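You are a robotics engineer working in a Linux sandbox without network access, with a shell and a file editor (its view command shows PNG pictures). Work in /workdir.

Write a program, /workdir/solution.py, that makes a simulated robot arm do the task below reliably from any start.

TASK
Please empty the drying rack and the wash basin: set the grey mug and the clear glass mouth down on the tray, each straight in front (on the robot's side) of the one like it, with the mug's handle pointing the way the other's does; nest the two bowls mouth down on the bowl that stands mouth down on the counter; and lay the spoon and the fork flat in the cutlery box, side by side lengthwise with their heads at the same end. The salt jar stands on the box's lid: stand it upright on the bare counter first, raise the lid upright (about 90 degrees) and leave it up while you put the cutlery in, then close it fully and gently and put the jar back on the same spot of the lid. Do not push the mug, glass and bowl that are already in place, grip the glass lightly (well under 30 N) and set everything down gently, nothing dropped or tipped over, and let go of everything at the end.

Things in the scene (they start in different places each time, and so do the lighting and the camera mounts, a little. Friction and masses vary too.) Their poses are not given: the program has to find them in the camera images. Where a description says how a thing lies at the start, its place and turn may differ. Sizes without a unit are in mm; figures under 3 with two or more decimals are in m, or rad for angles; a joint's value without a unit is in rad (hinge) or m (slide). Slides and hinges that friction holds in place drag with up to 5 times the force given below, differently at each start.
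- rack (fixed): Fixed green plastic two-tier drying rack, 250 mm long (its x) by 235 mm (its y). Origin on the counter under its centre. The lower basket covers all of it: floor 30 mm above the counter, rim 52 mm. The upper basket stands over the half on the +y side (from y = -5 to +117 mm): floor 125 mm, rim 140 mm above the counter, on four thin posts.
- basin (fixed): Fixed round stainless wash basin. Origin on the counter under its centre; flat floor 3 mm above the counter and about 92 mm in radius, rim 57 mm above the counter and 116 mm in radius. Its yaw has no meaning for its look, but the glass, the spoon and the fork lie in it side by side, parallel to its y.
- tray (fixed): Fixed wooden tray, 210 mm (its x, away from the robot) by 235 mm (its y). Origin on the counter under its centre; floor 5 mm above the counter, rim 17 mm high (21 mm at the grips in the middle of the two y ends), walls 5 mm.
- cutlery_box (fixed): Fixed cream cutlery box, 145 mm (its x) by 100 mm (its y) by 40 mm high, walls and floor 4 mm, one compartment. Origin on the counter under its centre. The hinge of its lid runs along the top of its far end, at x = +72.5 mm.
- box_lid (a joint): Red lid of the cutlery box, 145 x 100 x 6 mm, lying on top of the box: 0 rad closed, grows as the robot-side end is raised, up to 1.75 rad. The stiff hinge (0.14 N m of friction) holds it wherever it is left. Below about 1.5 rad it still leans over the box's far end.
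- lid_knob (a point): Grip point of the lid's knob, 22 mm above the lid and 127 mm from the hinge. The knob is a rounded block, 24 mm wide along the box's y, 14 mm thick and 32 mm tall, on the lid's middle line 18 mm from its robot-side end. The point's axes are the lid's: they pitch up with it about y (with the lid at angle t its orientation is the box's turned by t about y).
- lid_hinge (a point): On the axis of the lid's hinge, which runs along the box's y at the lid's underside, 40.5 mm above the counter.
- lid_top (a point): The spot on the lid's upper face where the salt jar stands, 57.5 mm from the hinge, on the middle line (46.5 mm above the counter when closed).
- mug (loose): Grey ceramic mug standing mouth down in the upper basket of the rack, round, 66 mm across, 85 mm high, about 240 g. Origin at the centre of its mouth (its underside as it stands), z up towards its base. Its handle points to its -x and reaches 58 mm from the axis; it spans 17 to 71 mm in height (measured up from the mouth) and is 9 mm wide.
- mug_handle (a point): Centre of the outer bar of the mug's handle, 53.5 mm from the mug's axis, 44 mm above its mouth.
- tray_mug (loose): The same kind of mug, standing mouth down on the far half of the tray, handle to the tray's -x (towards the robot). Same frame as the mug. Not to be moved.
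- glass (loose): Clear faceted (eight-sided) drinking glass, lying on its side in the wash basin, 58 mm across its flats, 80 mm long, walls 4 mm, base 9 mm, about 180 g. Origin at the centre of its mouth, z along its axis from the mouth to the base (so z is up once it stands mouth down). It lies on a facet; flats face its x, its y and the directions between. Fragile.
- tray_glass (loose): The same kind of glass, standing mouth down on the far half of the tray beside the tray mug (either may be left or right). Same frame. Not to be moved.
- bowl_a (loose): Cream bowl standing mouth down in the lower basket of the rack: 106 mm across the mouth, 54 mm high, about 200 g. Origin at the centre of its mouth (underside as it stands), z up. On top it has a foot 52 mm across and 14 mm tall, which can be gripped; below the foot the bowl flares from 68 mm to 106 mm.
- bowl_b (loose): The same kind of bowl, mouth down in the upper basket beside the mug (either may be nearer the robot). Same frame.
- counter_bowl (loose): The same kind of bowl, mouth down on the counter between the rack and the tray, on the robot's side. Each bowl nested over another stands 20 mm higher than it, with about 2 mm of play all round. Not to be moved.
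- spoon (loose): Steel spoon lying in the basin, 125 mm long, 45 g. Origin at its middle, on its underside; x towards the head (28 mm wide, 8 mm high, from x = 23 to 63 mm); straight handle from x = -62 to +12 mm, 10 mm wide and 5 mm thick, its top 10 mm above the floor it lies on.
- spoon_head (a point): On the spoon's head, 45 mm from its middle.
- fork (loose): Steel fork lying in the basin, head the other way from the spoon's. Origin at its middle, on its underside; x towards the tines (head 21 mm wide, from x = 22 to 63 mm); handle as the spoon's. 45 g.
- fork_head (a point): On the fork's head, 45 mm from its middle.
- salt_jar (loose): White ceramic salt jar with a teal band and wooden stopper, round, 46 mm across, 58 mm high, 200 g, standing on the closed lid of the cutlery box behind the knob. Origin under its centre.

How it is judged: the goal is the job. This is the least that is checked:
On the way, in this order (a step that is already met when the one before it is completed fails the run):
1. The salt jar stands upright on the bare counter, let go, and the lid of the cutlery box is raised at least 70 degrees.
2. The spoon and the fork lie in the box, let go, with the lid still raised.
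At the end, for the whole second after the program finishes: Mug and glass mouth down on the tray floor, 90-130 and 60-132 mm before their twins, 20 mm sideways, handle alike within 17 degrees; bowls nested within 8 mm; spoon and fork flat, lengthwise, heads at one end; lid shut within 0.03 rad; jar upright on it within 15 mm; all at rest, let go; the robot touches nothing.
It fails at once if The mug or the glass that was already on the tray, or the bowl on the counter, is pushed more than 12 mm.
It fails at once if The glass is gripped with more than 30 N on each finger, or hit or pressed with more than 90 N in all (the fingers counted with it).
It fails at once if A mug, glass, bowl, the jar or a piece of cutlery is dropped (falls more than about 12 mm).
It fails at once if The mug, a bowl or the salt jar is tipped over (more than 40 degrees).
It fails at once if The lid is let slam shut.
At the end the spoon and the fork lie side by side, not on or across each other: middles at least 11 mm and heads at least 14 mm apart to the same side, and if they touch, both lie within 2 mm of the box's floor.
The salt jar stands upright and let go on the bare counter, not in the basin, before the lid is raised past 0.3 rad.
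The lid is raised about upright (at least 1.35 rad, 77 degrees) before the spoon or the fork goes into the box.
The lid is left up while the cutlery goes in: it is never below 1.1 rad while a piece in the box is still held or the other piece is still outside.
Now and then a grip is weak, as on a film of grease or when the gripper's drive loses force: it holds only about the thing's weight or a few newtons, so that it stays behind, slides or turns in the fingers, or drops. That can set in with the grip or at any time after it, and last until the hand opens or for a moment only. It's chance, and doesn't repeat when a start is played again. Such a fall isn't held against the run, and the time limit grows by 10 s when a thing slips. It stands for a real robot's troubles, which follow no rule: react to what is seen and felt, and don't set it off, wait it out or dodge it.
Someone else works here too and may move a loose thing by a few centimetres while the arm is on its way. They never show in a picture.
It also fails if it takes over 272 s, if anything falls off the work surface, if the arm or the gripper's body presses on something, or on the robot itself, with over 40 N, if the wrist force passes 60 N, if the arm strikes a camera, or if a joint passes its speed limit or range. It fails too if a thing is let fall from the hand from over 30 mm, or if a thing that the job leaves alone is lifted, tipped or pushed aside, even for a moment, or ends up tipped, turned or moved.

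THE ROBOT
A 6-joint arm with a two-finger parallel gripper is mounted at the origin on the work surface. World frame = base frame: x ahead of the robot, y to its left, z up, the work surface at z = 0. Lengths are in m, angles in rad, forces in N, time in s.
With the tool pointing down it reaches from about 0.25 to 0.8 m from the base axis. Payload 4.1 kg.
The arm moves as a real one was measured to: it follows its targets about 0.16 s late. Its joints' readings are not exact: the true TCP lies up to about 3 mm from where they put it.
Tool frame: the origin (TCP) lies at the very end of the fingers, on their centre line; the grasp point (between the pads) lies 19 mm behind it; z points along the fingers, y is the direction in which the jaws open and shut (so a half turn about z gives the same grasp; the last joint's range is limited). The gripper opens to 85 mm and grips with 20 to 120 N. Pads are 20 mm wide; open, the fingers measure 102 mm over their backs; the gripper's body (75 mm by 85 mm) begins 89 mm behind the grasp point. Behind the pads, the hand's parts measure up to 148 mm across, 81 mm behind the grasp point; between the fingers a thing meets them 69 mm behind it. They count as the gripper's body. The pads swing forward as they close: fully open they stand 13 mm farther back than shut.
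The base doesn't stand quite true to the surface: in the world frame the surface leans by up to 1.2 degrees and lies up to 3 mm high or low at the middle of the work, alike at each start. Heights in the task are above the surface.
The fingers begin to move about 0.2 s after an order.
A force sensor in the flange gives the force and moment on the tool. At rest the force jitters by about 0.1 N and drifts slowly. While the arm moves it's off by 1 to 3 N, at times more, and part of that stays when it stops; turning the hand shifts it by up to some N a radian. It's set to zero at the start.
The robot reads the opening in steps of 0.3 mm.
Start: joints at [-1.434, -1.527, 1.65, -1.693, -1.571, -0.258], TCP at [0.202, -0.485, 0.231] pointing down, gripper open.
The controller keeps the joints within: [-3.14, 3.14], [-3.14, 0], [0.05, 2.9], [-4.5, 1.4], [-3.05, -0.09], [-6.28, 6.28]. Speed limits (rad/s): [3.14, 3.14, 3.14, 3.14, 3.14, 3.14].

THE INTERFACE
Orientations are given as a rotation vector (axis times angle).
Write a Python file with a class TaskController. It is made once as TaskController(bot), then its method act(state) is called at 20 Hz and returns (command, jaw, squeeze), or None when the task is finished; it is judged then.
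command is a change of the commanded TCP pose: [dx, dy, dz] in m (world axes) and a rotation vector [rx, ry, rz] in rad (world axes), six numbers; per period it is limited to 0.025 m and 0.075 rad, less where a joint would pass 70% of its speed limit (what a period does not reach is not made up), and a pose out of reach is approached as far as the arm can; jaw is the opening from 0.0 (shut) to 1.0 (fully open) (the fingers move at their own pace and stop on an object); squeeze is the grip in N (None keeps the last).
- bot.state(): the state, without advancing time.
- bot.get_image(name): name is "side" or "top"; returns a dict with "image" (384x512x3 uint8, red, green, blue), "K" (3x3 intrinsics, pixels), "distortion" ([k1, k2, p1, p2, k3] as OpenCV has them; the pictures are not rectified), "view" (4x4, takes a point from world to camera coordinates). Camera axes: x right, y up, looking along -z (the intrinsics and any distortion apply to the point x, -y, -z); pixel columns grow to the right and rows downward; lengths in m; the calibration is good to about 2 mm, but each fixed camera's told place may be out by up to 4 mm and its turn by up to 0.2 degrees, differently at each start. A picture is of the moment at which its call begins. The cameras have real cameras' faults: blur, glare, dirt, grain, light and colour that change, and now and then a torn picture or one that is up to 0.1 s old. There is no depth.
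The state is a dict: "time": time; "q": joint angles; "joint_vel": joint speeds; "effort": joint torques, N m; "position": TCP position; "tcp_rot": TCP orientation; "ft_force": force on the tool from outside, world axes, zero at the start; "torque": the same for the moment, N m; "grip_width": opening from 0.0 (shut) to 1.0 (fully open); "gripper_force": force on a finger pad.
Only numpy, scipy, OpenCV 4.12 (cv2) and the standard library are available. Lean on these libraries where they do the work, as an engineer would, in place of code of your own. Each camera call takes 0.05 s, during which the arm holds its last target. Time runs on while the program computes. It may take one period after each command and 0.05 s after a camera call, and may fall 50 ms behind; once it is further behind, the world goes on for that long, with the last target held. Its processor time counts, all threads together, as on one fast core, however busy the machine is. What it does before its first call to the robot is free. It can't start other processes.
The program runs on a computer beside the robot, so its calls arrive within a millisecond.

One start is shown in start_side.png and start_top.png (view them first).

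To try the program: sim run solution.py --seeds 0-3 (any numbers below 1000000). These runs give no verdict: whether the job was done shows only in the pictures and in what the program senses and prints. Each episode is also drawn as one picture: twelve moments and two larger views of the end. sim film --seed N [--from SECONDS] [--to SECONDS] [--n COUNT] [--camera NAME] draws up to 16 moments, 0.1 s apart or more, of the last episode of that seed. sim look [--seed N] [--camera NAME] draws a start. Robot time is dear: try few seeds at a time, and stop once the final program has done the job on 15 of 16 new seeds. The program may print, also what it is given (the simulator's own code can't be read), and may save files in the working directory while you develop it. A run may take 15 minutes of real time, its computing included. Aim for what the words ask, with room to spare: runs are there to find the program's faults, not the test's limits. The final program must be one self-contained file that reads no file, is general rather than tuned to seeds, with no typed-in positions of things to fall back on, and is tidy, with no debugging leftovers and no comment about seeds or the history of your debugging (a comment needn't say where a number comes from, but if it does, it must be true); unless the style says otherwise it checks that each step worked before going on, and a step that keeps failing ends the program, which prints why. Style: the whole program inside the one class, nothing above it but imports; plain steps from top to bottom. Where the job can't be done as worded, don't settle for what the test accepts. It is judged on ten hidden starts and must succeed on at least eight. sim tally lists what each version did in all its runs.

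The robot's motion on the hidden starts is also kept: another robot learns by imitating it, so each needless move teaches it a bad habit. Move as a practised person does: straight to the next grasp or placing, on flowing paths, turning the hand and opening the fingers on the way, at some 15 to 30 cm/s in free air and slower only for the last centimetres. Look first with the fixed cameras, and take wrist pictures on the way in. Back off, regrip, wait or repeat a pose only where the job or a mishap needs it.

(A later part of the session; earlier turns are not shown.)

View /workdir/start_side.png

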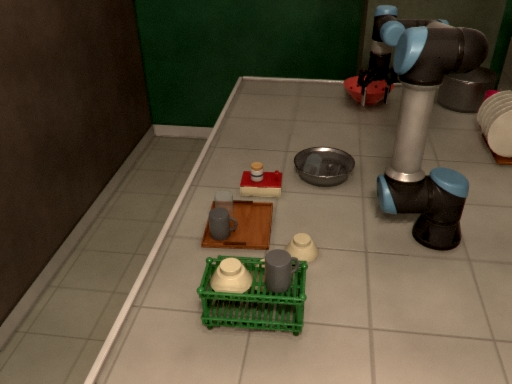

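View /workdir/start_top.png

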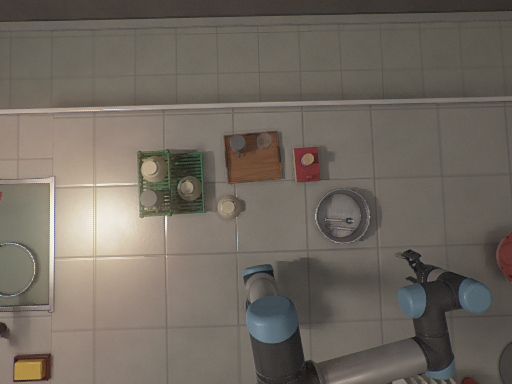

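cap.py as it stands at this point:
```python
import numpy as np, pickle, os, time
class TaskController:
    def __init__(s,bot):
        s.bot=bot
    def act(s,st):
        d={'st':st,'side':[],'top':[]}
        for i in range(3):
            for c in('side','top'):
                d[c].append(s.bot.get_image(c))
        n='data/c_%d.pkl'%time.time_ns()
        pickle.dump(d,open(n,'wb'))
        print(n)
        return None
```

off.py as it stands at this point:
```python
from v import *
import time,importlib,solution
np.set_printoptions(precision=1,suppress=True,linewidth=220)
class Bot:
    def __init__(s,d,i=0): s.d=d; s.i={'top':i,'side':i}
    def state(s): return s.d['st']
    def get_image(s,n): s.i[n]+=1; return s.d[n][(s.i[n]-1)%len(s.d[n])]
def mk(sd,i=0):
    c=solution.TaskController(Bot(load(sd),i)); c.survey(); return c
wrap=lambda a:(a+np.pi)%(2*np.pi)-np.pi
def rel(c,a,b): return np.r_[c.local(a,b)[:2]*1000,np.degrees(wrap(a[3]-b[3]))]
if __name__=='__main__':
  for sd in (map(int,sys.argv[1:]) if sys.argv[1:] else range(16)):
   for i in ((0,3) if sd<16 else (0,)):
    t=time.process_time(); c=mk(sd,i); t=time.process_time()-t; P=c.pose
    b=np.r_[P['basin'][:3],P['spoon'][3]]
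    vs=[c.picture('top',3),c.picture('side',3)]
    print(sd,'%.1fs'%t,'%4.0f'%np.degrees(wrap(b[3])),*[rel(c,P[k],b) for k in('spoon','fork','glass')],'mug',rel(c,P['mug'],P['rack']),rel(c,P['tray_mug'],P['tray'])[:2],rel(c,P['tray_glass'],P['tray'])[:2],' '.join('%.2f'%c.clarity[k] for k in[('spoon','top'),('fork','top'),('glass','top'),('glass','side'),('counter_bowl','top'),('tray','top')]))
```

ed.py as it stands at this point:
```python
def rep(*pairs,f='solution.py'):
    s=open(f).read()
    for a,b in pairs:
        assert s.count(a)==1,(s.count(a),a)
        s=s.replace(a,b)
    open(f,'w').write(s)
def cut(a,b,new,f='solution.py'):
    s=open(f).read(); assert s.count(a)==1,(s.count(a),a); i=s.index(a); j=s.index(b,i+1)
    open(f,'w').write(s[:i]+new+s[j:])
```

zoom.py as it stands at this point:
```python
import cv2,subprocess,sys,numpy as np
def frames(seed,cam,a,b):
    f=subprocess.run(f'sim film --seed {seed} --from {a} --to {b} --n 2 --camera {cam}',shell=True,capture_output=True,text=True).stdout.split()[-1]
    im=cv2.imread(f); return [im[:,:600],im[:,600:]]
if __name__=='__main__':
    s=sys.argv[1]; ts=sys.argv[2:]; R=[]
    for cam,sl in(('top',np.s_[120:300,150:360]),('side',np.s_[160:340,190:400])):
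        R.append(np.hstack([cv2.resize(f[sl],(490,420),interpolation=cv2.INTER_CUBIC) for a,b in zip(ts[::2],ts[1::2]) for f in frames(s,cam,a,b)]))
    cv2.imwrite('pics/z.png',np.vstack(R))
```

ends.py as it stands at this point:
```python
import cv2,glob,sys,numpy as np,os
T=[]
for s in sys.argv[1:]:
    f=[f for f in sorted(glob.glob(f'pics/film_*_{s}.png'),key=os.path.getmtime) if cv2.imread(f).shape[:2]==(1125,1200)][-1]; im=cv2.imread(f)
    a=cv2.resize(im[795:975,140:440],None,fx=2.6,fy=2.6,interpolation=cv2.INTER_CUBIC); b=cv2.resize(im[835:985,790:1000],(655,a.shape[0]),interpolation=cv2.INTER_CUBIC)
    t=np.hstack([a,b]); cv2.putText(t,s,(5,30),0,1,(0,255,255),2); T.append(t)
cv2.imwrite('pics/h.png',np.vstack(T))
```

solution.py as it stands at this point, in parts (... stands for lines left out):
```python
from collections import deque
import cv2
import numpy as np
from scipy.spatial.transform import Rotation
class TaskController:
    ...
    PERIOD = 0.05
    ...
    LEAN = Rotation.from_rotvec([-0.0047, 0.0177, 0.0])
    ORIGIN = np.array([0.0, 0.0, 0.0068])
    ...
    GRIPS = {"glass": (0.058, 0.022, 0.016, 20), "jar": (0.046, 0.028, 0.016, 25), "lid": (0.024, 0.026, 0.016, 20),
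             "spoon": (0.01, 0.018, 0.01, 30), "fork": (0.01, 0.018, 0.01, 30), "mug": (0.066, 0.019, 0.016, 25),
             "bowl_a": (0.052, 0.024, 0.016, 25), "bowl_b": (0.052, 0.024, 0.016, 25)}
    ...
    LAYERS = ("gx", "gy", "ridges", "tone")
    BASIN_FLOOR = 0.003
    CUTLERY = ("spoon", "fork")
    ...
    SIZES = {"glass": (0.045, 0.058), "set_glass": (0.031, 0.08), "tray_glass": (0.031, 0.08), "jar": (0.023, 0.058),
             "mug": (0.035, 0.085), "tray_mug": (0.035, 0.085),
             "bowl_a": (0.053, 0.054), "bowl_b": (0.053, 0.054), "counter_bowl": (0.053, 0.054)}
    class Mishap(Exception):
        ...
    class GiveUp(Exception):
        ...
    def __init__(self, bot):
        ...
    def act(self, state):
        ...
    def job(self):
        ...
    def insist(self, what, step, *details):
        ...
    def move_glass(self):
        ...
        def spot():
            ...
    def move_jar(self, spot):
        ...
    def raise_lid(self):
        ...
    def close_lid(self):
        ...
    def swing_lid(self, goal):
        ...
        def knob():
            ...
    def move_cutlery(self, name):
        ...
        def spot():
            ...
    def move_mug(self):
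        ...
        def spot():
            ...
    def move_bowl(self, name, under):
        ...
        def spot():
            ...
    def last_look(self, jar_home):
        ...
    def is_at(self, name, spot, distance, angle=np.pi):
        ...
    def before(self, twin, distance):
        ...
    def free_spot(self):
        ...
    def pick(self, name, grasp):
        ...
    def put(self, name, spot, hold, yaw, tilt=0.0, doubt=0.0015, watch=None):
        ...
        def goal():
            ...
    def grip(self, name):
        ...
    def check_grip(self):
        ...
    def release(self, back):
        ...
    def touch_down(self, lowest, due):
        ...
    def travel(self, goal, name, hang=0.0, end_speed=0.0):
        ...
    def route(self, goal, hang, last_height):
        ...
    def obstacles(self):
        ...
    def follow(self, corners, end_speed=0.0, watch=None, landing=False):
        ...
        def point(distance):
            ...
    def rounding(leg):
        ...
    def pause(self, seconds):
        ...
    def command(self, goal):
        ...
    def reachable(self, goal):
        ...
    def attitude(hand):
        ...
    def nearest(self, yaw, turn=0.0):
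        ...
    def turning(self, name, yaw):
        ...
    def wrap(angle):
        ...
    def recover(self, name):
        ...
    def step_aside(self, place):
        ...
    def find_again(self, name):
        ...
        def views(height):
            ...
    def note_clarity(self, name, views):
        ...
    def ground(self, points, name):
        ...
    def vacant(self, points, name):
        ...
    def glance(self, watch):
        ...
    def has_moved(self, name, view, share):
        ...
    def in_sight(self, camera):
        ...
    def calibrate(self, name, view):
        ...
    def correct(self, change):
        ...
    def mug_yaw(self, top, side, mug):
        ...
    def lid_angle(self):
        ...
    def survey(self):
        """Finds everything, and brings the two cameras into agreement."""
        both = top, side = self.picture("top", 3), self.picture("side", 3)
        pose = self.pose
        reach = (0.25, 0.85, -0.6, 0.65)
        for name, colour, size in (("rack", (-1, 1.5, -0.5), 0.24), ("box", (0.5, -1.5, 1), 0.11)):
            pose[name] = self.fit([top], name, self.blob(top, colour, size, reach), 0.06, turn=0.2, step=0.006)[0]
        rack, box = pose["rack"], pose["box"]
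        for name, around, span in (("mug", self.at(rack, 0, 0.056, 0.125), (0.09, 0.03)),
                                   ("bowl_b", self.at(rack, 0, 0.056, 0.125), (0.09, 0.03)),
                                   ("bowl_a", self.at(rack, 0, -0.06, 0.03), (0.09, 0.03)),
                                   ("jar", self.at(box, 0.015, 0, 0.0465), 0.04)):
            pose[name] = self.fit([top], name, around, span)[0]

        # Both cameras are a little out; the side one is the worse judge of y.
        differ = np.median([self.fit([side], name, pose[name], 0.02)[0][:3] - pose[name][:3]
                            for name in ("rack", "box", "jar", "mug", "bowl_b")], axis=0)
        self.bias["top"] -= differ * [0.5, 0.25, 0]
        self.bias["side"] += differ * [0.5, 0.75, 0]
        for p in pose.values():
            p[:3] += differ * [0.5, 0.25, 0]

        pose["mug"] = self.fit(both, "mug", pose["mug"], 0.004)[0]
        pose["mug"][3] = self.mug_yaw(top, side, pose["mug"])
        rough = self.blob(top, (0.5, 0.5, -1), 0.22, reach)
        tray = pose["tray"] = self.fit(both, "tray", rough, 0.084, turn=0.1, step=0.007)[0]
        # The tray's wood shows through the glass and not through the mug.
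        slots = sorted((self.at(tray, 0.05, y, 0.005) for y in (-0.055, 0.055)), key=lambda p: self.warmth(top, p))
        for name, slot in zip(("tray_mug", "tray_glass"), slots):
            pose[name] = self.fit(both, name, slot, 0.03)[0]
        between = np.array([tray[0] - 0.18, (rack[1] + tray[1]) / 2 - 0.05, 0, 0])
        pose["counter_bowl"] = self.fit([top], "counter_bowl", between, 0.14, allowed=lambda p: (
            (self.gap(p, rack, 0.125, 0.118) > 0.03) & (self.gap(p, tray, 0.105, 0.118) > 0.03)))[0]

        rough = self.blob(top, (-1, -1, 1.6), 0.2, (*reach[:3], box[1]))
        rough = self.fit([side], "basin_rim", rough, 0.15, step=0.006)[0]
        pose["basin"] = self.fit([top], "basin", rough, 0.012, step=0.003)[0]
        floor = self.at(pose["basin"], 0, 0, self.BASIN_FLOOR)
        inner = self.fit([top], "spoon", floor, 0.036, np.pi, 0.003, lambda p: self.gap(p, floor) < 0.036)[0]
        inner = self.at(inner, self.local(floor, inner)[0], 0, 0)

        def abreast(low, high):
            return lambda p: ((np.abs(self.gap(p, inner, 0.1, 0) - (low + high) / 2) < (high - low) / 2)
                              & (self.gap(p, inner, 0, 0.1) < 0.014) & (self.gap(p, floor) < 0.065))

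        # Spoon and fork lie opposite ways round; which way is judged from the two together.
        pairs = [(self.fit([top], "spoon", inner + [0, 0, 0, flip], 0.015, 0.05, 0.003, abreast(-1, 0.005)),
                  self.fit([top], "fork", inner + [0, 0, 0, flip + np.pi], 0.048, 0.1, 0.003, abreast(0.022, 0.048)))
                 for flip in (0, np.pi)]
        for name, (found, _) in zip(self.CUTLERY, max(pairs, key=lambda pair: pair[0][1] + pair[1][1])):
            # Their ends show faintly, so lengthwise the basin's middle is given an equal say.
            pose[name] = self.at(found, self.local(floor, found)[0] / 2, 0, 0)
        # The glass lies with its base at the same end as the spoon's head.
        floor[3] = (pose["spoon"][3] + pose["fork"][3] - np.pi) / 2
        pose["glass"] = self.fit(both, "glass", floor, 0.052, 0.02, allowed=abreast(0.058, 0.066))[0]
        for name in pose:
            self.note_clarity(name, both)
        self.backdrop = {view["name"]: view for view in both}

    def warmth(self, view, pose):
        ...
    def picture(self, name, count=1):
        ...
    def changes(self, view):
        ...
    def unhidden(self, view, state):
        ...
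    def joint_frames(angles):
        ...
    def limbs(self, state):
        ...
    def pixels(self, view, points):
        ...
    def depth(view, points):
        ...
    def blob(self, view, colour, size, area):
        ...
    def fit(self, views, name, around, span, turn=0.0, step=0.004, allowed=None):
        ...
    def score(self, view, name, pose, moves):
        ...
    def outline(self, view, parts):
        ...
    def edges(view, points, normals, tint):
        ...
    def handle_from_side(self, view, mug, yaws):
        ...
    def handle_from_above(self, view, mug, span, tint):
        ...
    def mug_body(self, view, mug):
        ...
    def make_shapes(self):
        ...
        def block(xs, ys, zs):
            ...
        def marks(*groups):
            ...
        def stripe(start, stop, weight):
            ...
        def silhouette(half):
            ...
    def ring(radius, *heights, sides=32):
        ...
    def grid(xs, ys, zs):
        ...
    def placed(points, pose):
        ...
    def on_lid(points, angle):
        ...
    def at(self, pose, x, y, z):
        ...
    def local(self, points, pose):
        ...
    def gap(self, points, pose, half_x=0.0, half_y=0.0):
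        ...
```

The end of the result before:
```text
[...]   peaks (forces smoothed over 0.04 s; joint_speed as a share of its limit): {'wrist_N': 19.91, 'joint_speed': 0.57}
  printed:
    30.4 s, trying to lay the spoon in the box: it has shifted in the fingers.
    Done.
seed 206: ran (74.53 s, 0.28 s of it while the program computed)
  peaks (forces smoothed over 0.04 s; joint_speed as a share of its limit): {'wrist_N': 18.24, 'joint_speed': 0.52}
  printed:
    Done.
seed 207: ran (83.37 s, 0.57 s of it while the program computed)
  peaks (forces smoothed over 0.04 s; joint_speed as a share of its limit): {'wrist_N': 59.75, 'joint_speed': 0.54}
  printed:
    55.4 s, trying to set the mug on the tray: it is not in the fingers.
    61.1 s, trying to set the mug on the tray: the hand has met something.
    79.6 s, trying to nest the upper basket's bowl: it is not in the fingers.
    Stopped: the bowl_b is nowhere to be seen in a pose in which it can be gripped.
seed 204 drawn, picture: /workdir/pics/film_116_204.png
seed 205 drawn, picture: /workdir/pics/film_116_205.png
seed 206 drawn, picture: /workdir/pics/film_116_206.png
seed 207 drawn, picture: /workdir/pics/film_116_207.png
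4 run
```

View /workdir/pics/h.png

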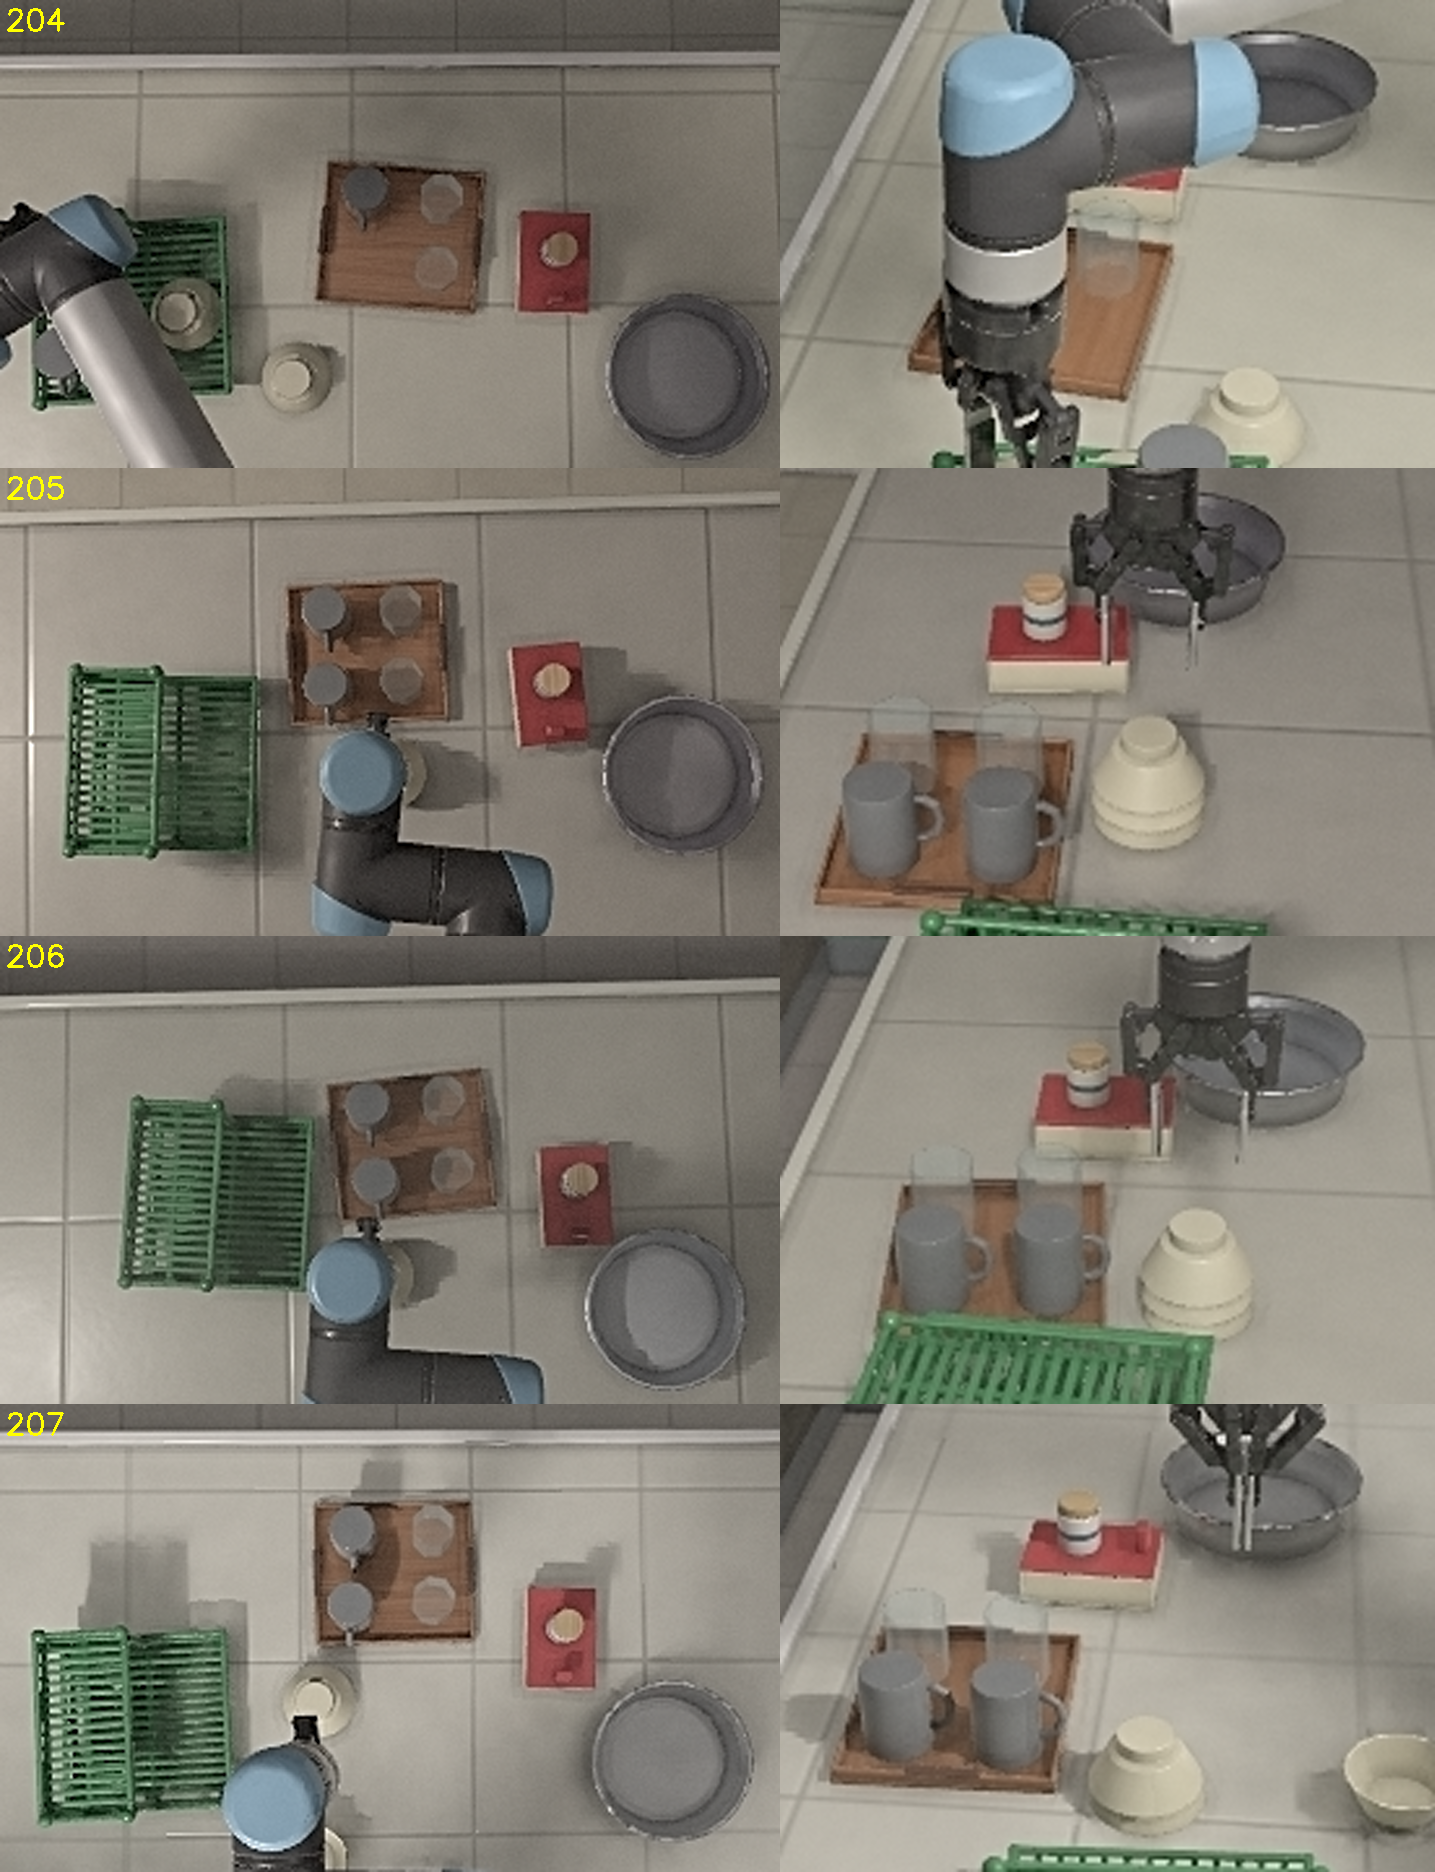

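```bash
cd /workdir && python3 - <<'E'
from zoom import *
R=[]
def row(s,ts,cam,sl): 
    L=[]
    for a,b in zip(ts[::2],ts[1::2]):
        for f,t in zip(frames(s,cam,a,b),(a,b)):
            f=cv2.resize(f[sl],(320,320),interpolation=cv2.INTER_CUBIC); cv2.putText(f,f'{s} {t}',(5,20),0,.7,(0,255,255),2); L.append(f)
    R.append(np.hstack(L))
row(204,(0,51,52.5,53.2,54,54.7),'top',np.s_[150:290,120:260])
row(207,(0,54.5,55,55.2,55.4,55.7),'side',np.s_[230:420,200:390])
row(207,(56.2,58,60.7,61.1,63,66),'side',np.s_[230:420,200:390])
row(207,(0,53,57.8,61.1,63.2,77),'top',np.s_[150:290,120:260])
row(207,(77.5,78,78.4,78.8,79.2,79.4),'side',np.s_[200:420,210:430])
row(207,(79.5,79.6,79.7,79.8,80,80.5),'side',np.s_[200:420,210:430])
cv2.imwrite('pics/z.png',np.vstack(R))
E
sim tally | tail -1
```

View /workdir/pics/z.png

```text
version 20, solution.py as it stands: 8 runs, on seeds 200-207; peak wrist force 61 N, highest fall 135 mm, largest shift of a thing to be left alone 0 mm
```

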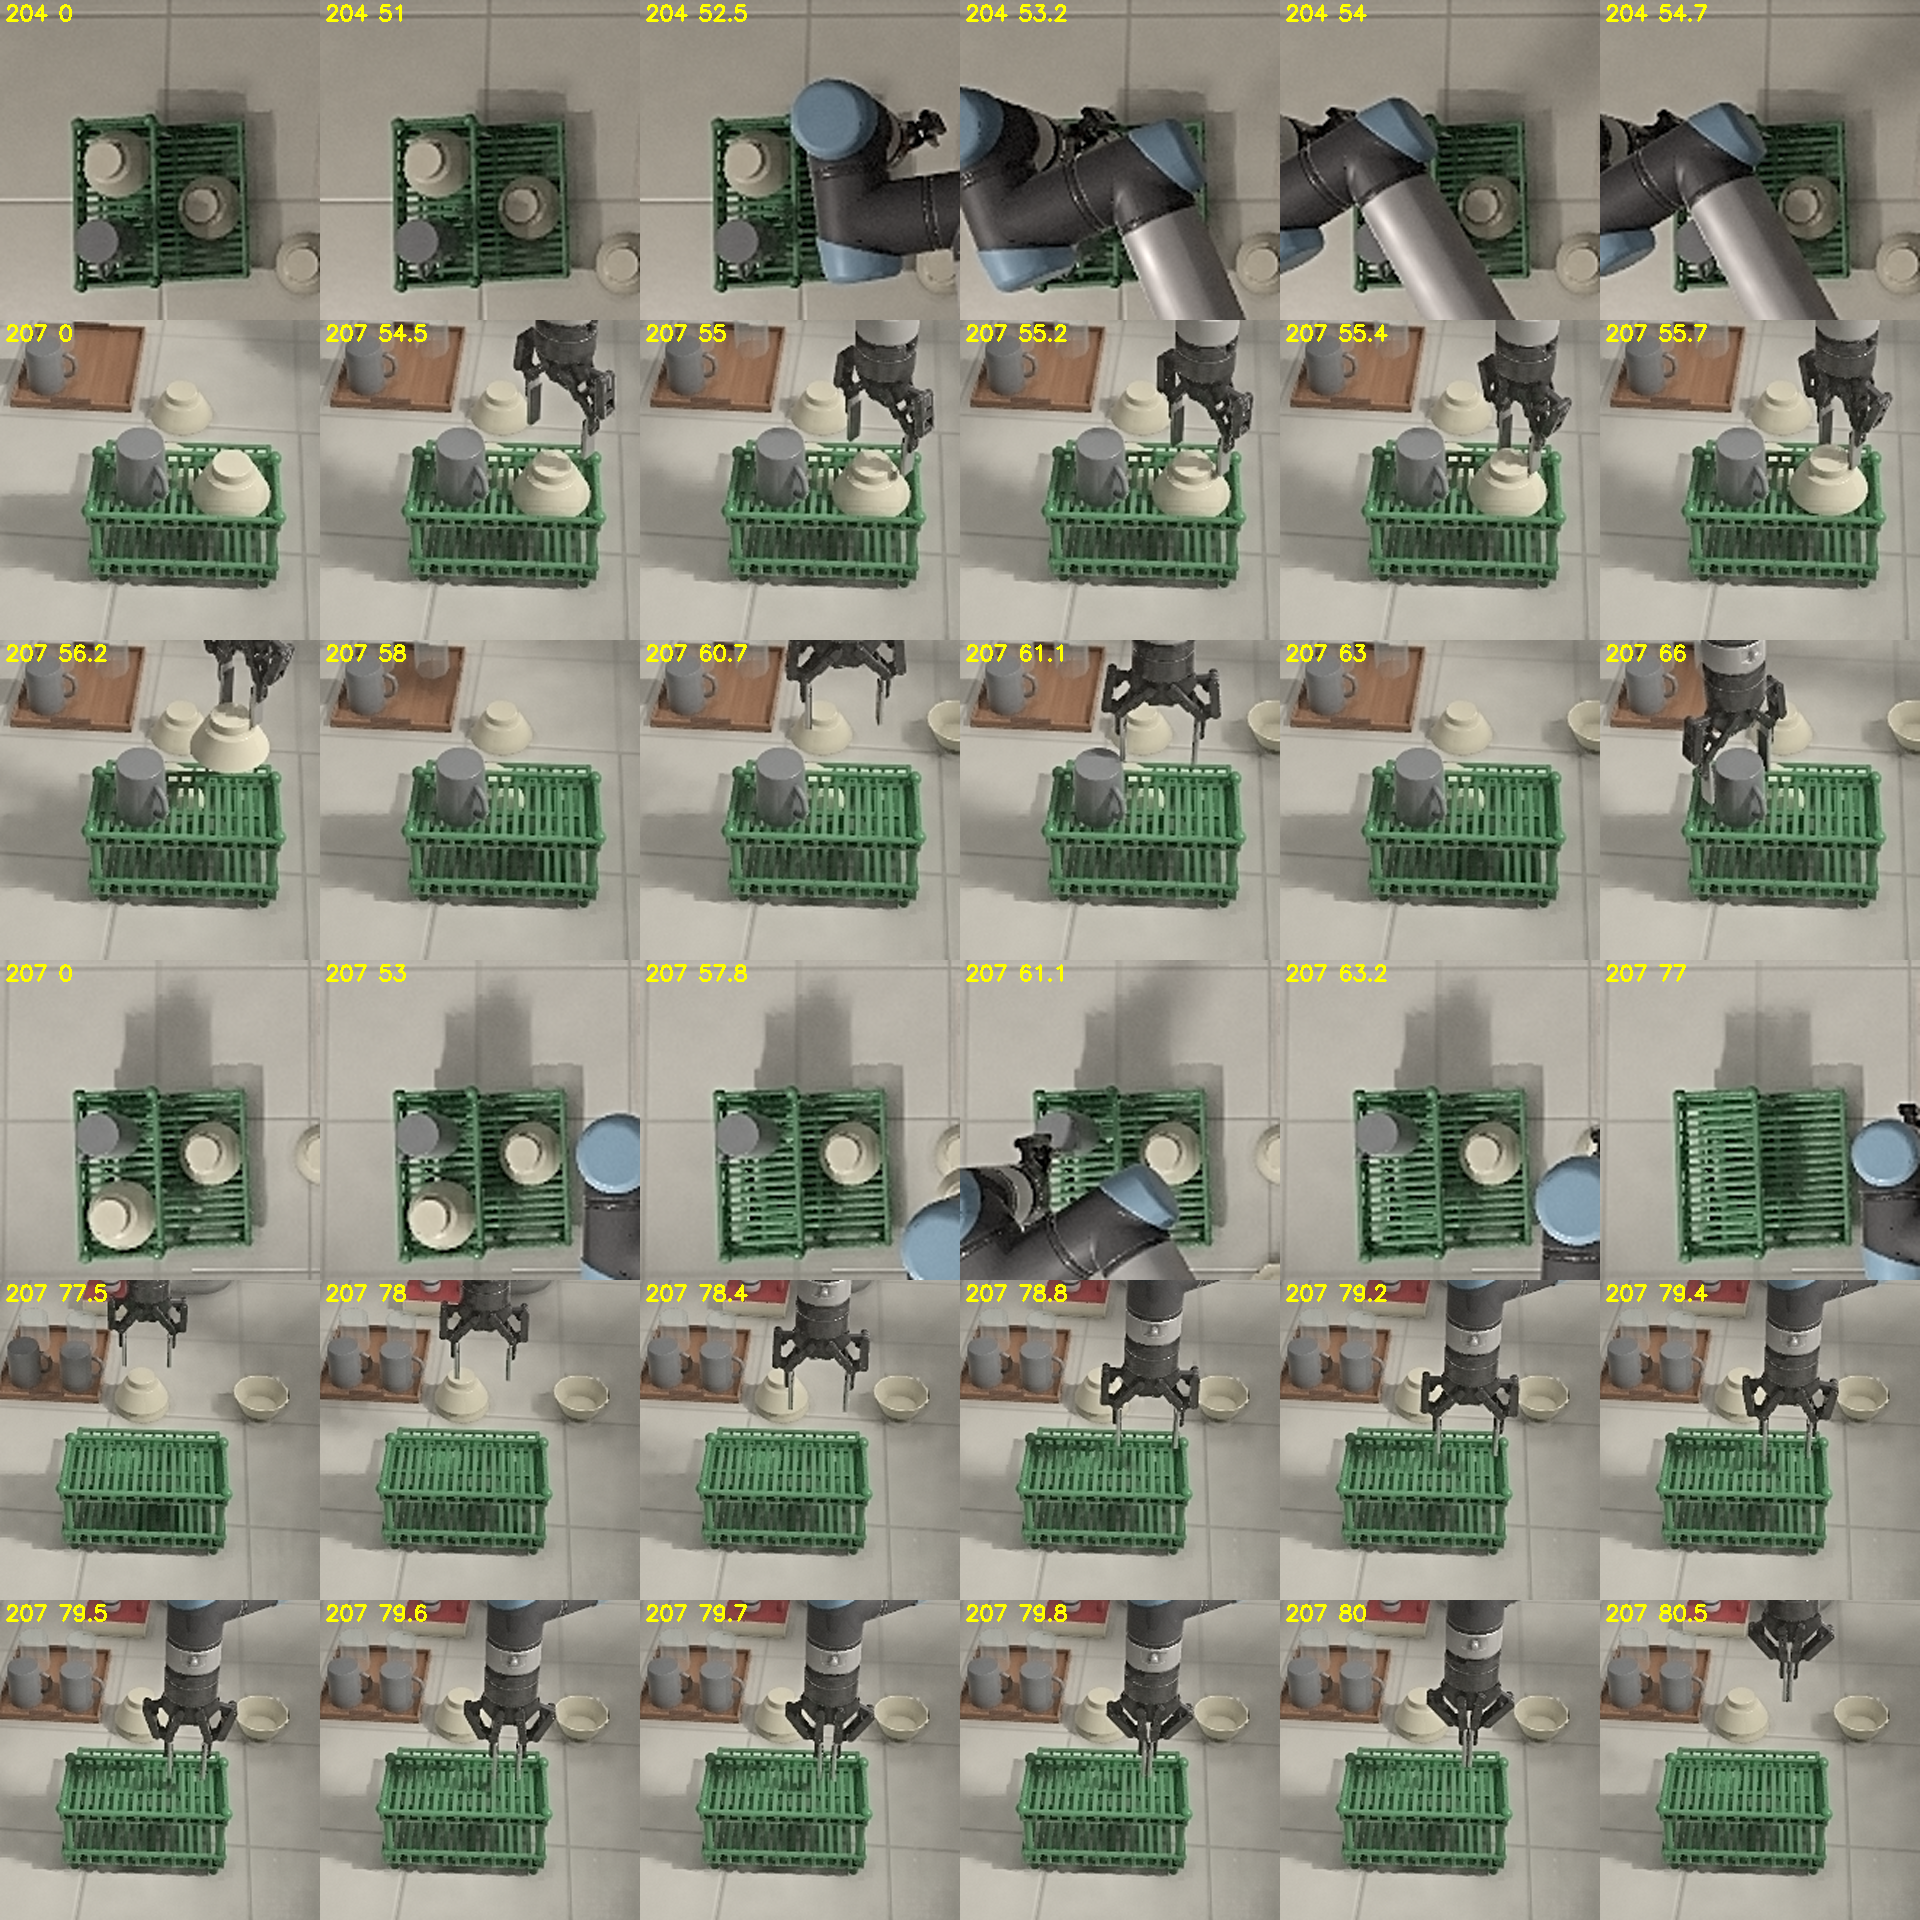

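```bash
cd /workdir && export OPENBLAS_NUM_THREADS=1; cat > capture.py <<'E'
import subprocess,re,os,sys
for a in sys.argv[1:]:
    t=subprocess.run(f'sim run cap.py --seeds {a}',shell=True,capture_output=True,text=True).stdout
    for b in re.split(r'(?m)^(?=seed \d+:)',t):
        m=re.match(r'seed (\d+):',b); l=re.search(r'data/c_\d+.pkl',b)
        if m and l: os.rename(l[0],f'data/s{m[1]}.pkl')
E
python3 capture.py 204 207 300-359
cat > m1.py <<'E'
from off import *
SD=[*range(56),101,109,204,207,*range(300,360)]
if __name__=='__main__':
  F=solution.TaskController.fit; L={}
  def fit(c,views,name,around,span,turn=0.,step=.004,allowed=None):
    p,s=F(c,views,name,around,span,turn,step,allowed)
    if np.max(span)>=.02:
        q,t=F(c,views,name,around,span,turn,step,lambda x:(c.gap(x,p)>.015)&(allowed(x) if allowed else True))
        L.setdefault((name,*[v['name'] for v in views],float(np.max(span))),[]).append((t/s,sd,s))
    return p,s
  solution.TaskController.fit=fit; R={}
  for sd in SD:
    c=mk(sd); P=c.pose; P['b']=np.r_[P['basin'][:3],P['glass'][3]]
    for a,b in(('mug','rack'),('bowl_b','rack'),('bowl_a','rack'),('jar','box'),('tray_mug','tray'),('tray_glass','tray'),('spoon','b'),('fork','b'),('glass','b'),('counter_bowl','tray')):
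        r=rel(c,P[a],P[b])[:2]
        if a in('mug','bowl_b'): r[0]=abs(r[0])
        if 'tray_' in a: r[1]=abs(r[1])
        R.setdefault(a,[]).append(r)
    R.setdefault('bias',[]).append((c.bias['side']-c.bias['top'])[:2]*1000)
  for k,l in L.items(): print(k,'score med %.2f min %.2f'%(np.median([x[2] for x in l]),min(x[2] for x in l)),'| rival med %.2f'%np.median([x[0] for x in l]),['%d:%.2f'%(x[1],x[0]) for x in sorted(l)[-4:]])
  for k,r in R.items(): r=np.array(r); print(k,r.mean(0),r.std(0),r.min(0),np.take(SD,r.argmin(0)),r.max(0),np.take(SD,r.argmax(0)))
E
python3 m1.py
```

```text
('rack', 'top', 0.06) score med 0.81 min 0.59 | rival med 0.70 ['312:0.76', '21:0.76', '23:0.77', '309:0.78']
('box', 'top', 0.06) score med 1.33 min 1.10 | rival med 0.56 ['344:0.63', '40:0.63', '39:0.64', '52:0.66']
('mug', 'top', 0.09) score med 0.35 min 0.17 | rival med 0.63 ['302:1.05', '207:1.12', '204:1.12', '313:1.49']
('bowl_b', 'top', 0.09) score med 0.50 min 0.27 | rival med 0.42 ['45:0.58', '356:0.58', '37:0.60', '12:0.63']
('bowl_a', 'top', 0.09) score med 0.60 min 0.31 | rival med 0.36 ['335:0.50', '338:0.52', '317:0.55', '53:0.61']
('jar', 'top', 0.04) score med 0.84 min 0.70 | rival med 0.29 ['336:0.39', '335:0.40', '1:0.41', '309:0.41']
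('rack', 'side', 0.02) score med 0.53 min 0.30 | rival med 0.72 ['334:0.90', '15:0.94', '309:0.95', '207:1.03']
('box', 'side', 0.02) score med 1.03 min 0.42 | rival med 0.62 ['337:0.67', '306:0.68', '344:0.69', '40:0.72']
('jar', 'side', 0.02) score med 0.91 min 0.42 | rival med 0.48 ['109:0.59', '46:0.59', '351:0.61', '49:0.64']
('mug', 'side', 0.02) score med 0.44 min 0.09 | rival med 0.53 ['20:0.73', '204:0.79', '207:0.81', '313:0.92']
('bowl_b', 'side', 0.02) score med 0.47 min 0.22 | rival med 0.43 ['318:0.58', '11:0.58', '347:0.61', '2:0.71']
('tray', 'top', 'side', 0.084) score med 0.84 min 0.36 | rival med 0.60 ['300:0.74', '25:0.75', '333:0.78', '357:0.80']
('tray_mug', 'top', 'side', 0.03) score med 0.38 min 0.28 | rival med 0.43 ['25:0.52', '2:0.54', '337:0.55', '9:0.57']
('tray_glass', 'top', 'side', 0.03) score med 0.63 min 0.37 | rival med 0.31 ['15:0.46', '9:0.46', '42:0.48', '1:0.49']
('counter_bowl', 'top', 0.14) score med 0.34 min 0.21 | rival med 0.41 ['350:0.53', '11:0.54', '36:0.56', '44:0.59']
('basin_rim', 'side', 0.15) score med 0.87 min 0.45 | rival med 0.48 ['18:0.61', '319:0.62', '7:0.74', '13:0.74']
('spoon', 'top', 0.036) score med 1.17 min 0.91 | rival med 0.76 ['305:1.04', '309:1.05', '351:1.06', '319:1.10']
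('fork', 'top', 0.048) score med 0.91 min 0.35 | rival med 0.63 ['101:1.09', '307:1.15', '29:1.17', '358:1.19']
('glass', 'top', 'side', 0.052) score med 0.49 min 0.19 | rival med 0.38 ['338:0.71', '339:0.75', '5:0.79', '324:0.83']
mug [59.3 54.4] [2.6 3.2] [49.2 33.7] [204 207] [74.2 58.3] [207  41]
bowl_b [59.6 56.4] [1.7 0.9] [55.5 53.5] [322  30] [64.  58.4] [ 45 333]
bowl_a [ -1.2 -59. ] [34.6  0.7] [-60.5 -60.7] [324  54] [ 59.3 -57.4] [41 50]
jar [16.6  0.5] [2.5 2.2] [12.1 -4. ] [  0 101] [21.5  4.4] [53 28]
tray_mug [53.7 55.2] [1.4 3.1] [50.  49.5] [ 40 313] [56.7 77.5] [  8 357]
tray_glass [53.3 54.8] [1.2 2.6] [50.7 35.2] [ 23 357] [56.5 59.3] [ 12 346]
spoon [  1.1 -19.5] [1.7 1.6] [ -3.  -23.7] [ 6 27] [  6.3 -15.4] [351 358]
fork [ -0.2 -53.9] [1.9 1.4] [ -4.  -57.7] [ 29 316] [  4.5 -49.7] [ 22 317]
glass [-0.3 43. ] [2.9 2.6] [-12.   35.7] [328   0] [ 9.2 49. ] [337 332]
counter_bowl [-200.4   69.9] [16.  47.6] [-244.2  -43.3] [327 109] [-159.6  178.8] [28 28]
bias [ 0.3 -1.3] [4.1 5.1] [ -8.8 -15.2] [ 47 304] [10.  11.5] [312 109]
```

```bash
cd /workdir && export OPENBLAS_NUM_THREADS=1; python3 - <<'E'
from ed import *
cut('        for name, around, span in (("mug"','        # Both cameras are a little out','''        upper = self.at(rack, 0, 0.056, 0.125)
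        pose["jar"] = self.fit([top], "jar", self.at(box, 0.015, 0, 0.0465), 0.04)[0]
        pose["bowl_a"] = self.fit([top], "bowl_a", self.at(rack, 0, -0.06, 0.03), (0.09, 0.03))[0]
        pose["bowl_b"] = self.fit([top], "bowl_b", upper, (0.09, 0.03))[0]

        def beside_bowl(points):
            return self.gap(points, pose["bowl_b"]) > 0.085

        pose["mug"] = self.fit([top], "mug", upper, (0.09, 0.03), step=0.002, allowed=beside_bowl)[0]

''')
rep(('pose["mug"] = self.fit(both, "mug", pose["mug"], 0.004)[0]','pose["mug"] = self.fit(both, "mug", upper, (0.09, 0.03), step=0.003, allowed=beside_bowl)[0]'))
E
cat > m2.py <<'E'
from off import *
def tile(c,v,name,r):
    p=c.pose[name]; u=c.pixels(v,p[:3]+[0,0,.02]); im=cv2.getRectSubPix(v['colour'],(2*r,2*r),tuple(u)); k=160/r
    im=cv2.resize(im/np.percentile(im,92)*230,(320,320),interpolation=cv2.INTER_CUBIC)
    for nm,p in c.pose.items():
        sh=c.shapes[nm]
        if nm=='basin': continue
        q=c.pixels(v,c.placed(c.grid([-.062,.05,.056,.063],[0],[.007]),p)) if isinstance(sh,dict) else c.outline(v,[c.placed(x,p) for x in sh[0]])[0][::3]
        for q in q: cv2.circle(im,tuple(((q-u+r)*k).astype(int)),1,(255,255,0),-1)
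    return im
T=[]
for a in sys.argv[1:]:
    sd,n=a.split(':'); c=mk(int(sd)); im=np.hstack([tile(c,v,n,52 if n=='tray' else 30) for v in c.backdrop.values()]); cv2.putText(im,sd,(5,25),0,.8,(255,0,255),2); T.append(im)
T+=[T[0]*0]*(-len(T)%3); save('pics/h.png',np.vstack([np.hstack(T[i:i+3]) for i in range(0,len(T),3)]))
E
python3 m2.py 357:tray 333:tray 204:mug 207:mug 313:mug 302:mug 324:basin 5:basin 339:basin 338:basin 328:basin 337:basin 358:basin 307:basin 319:basin
```

View /workdir/pics/h.png

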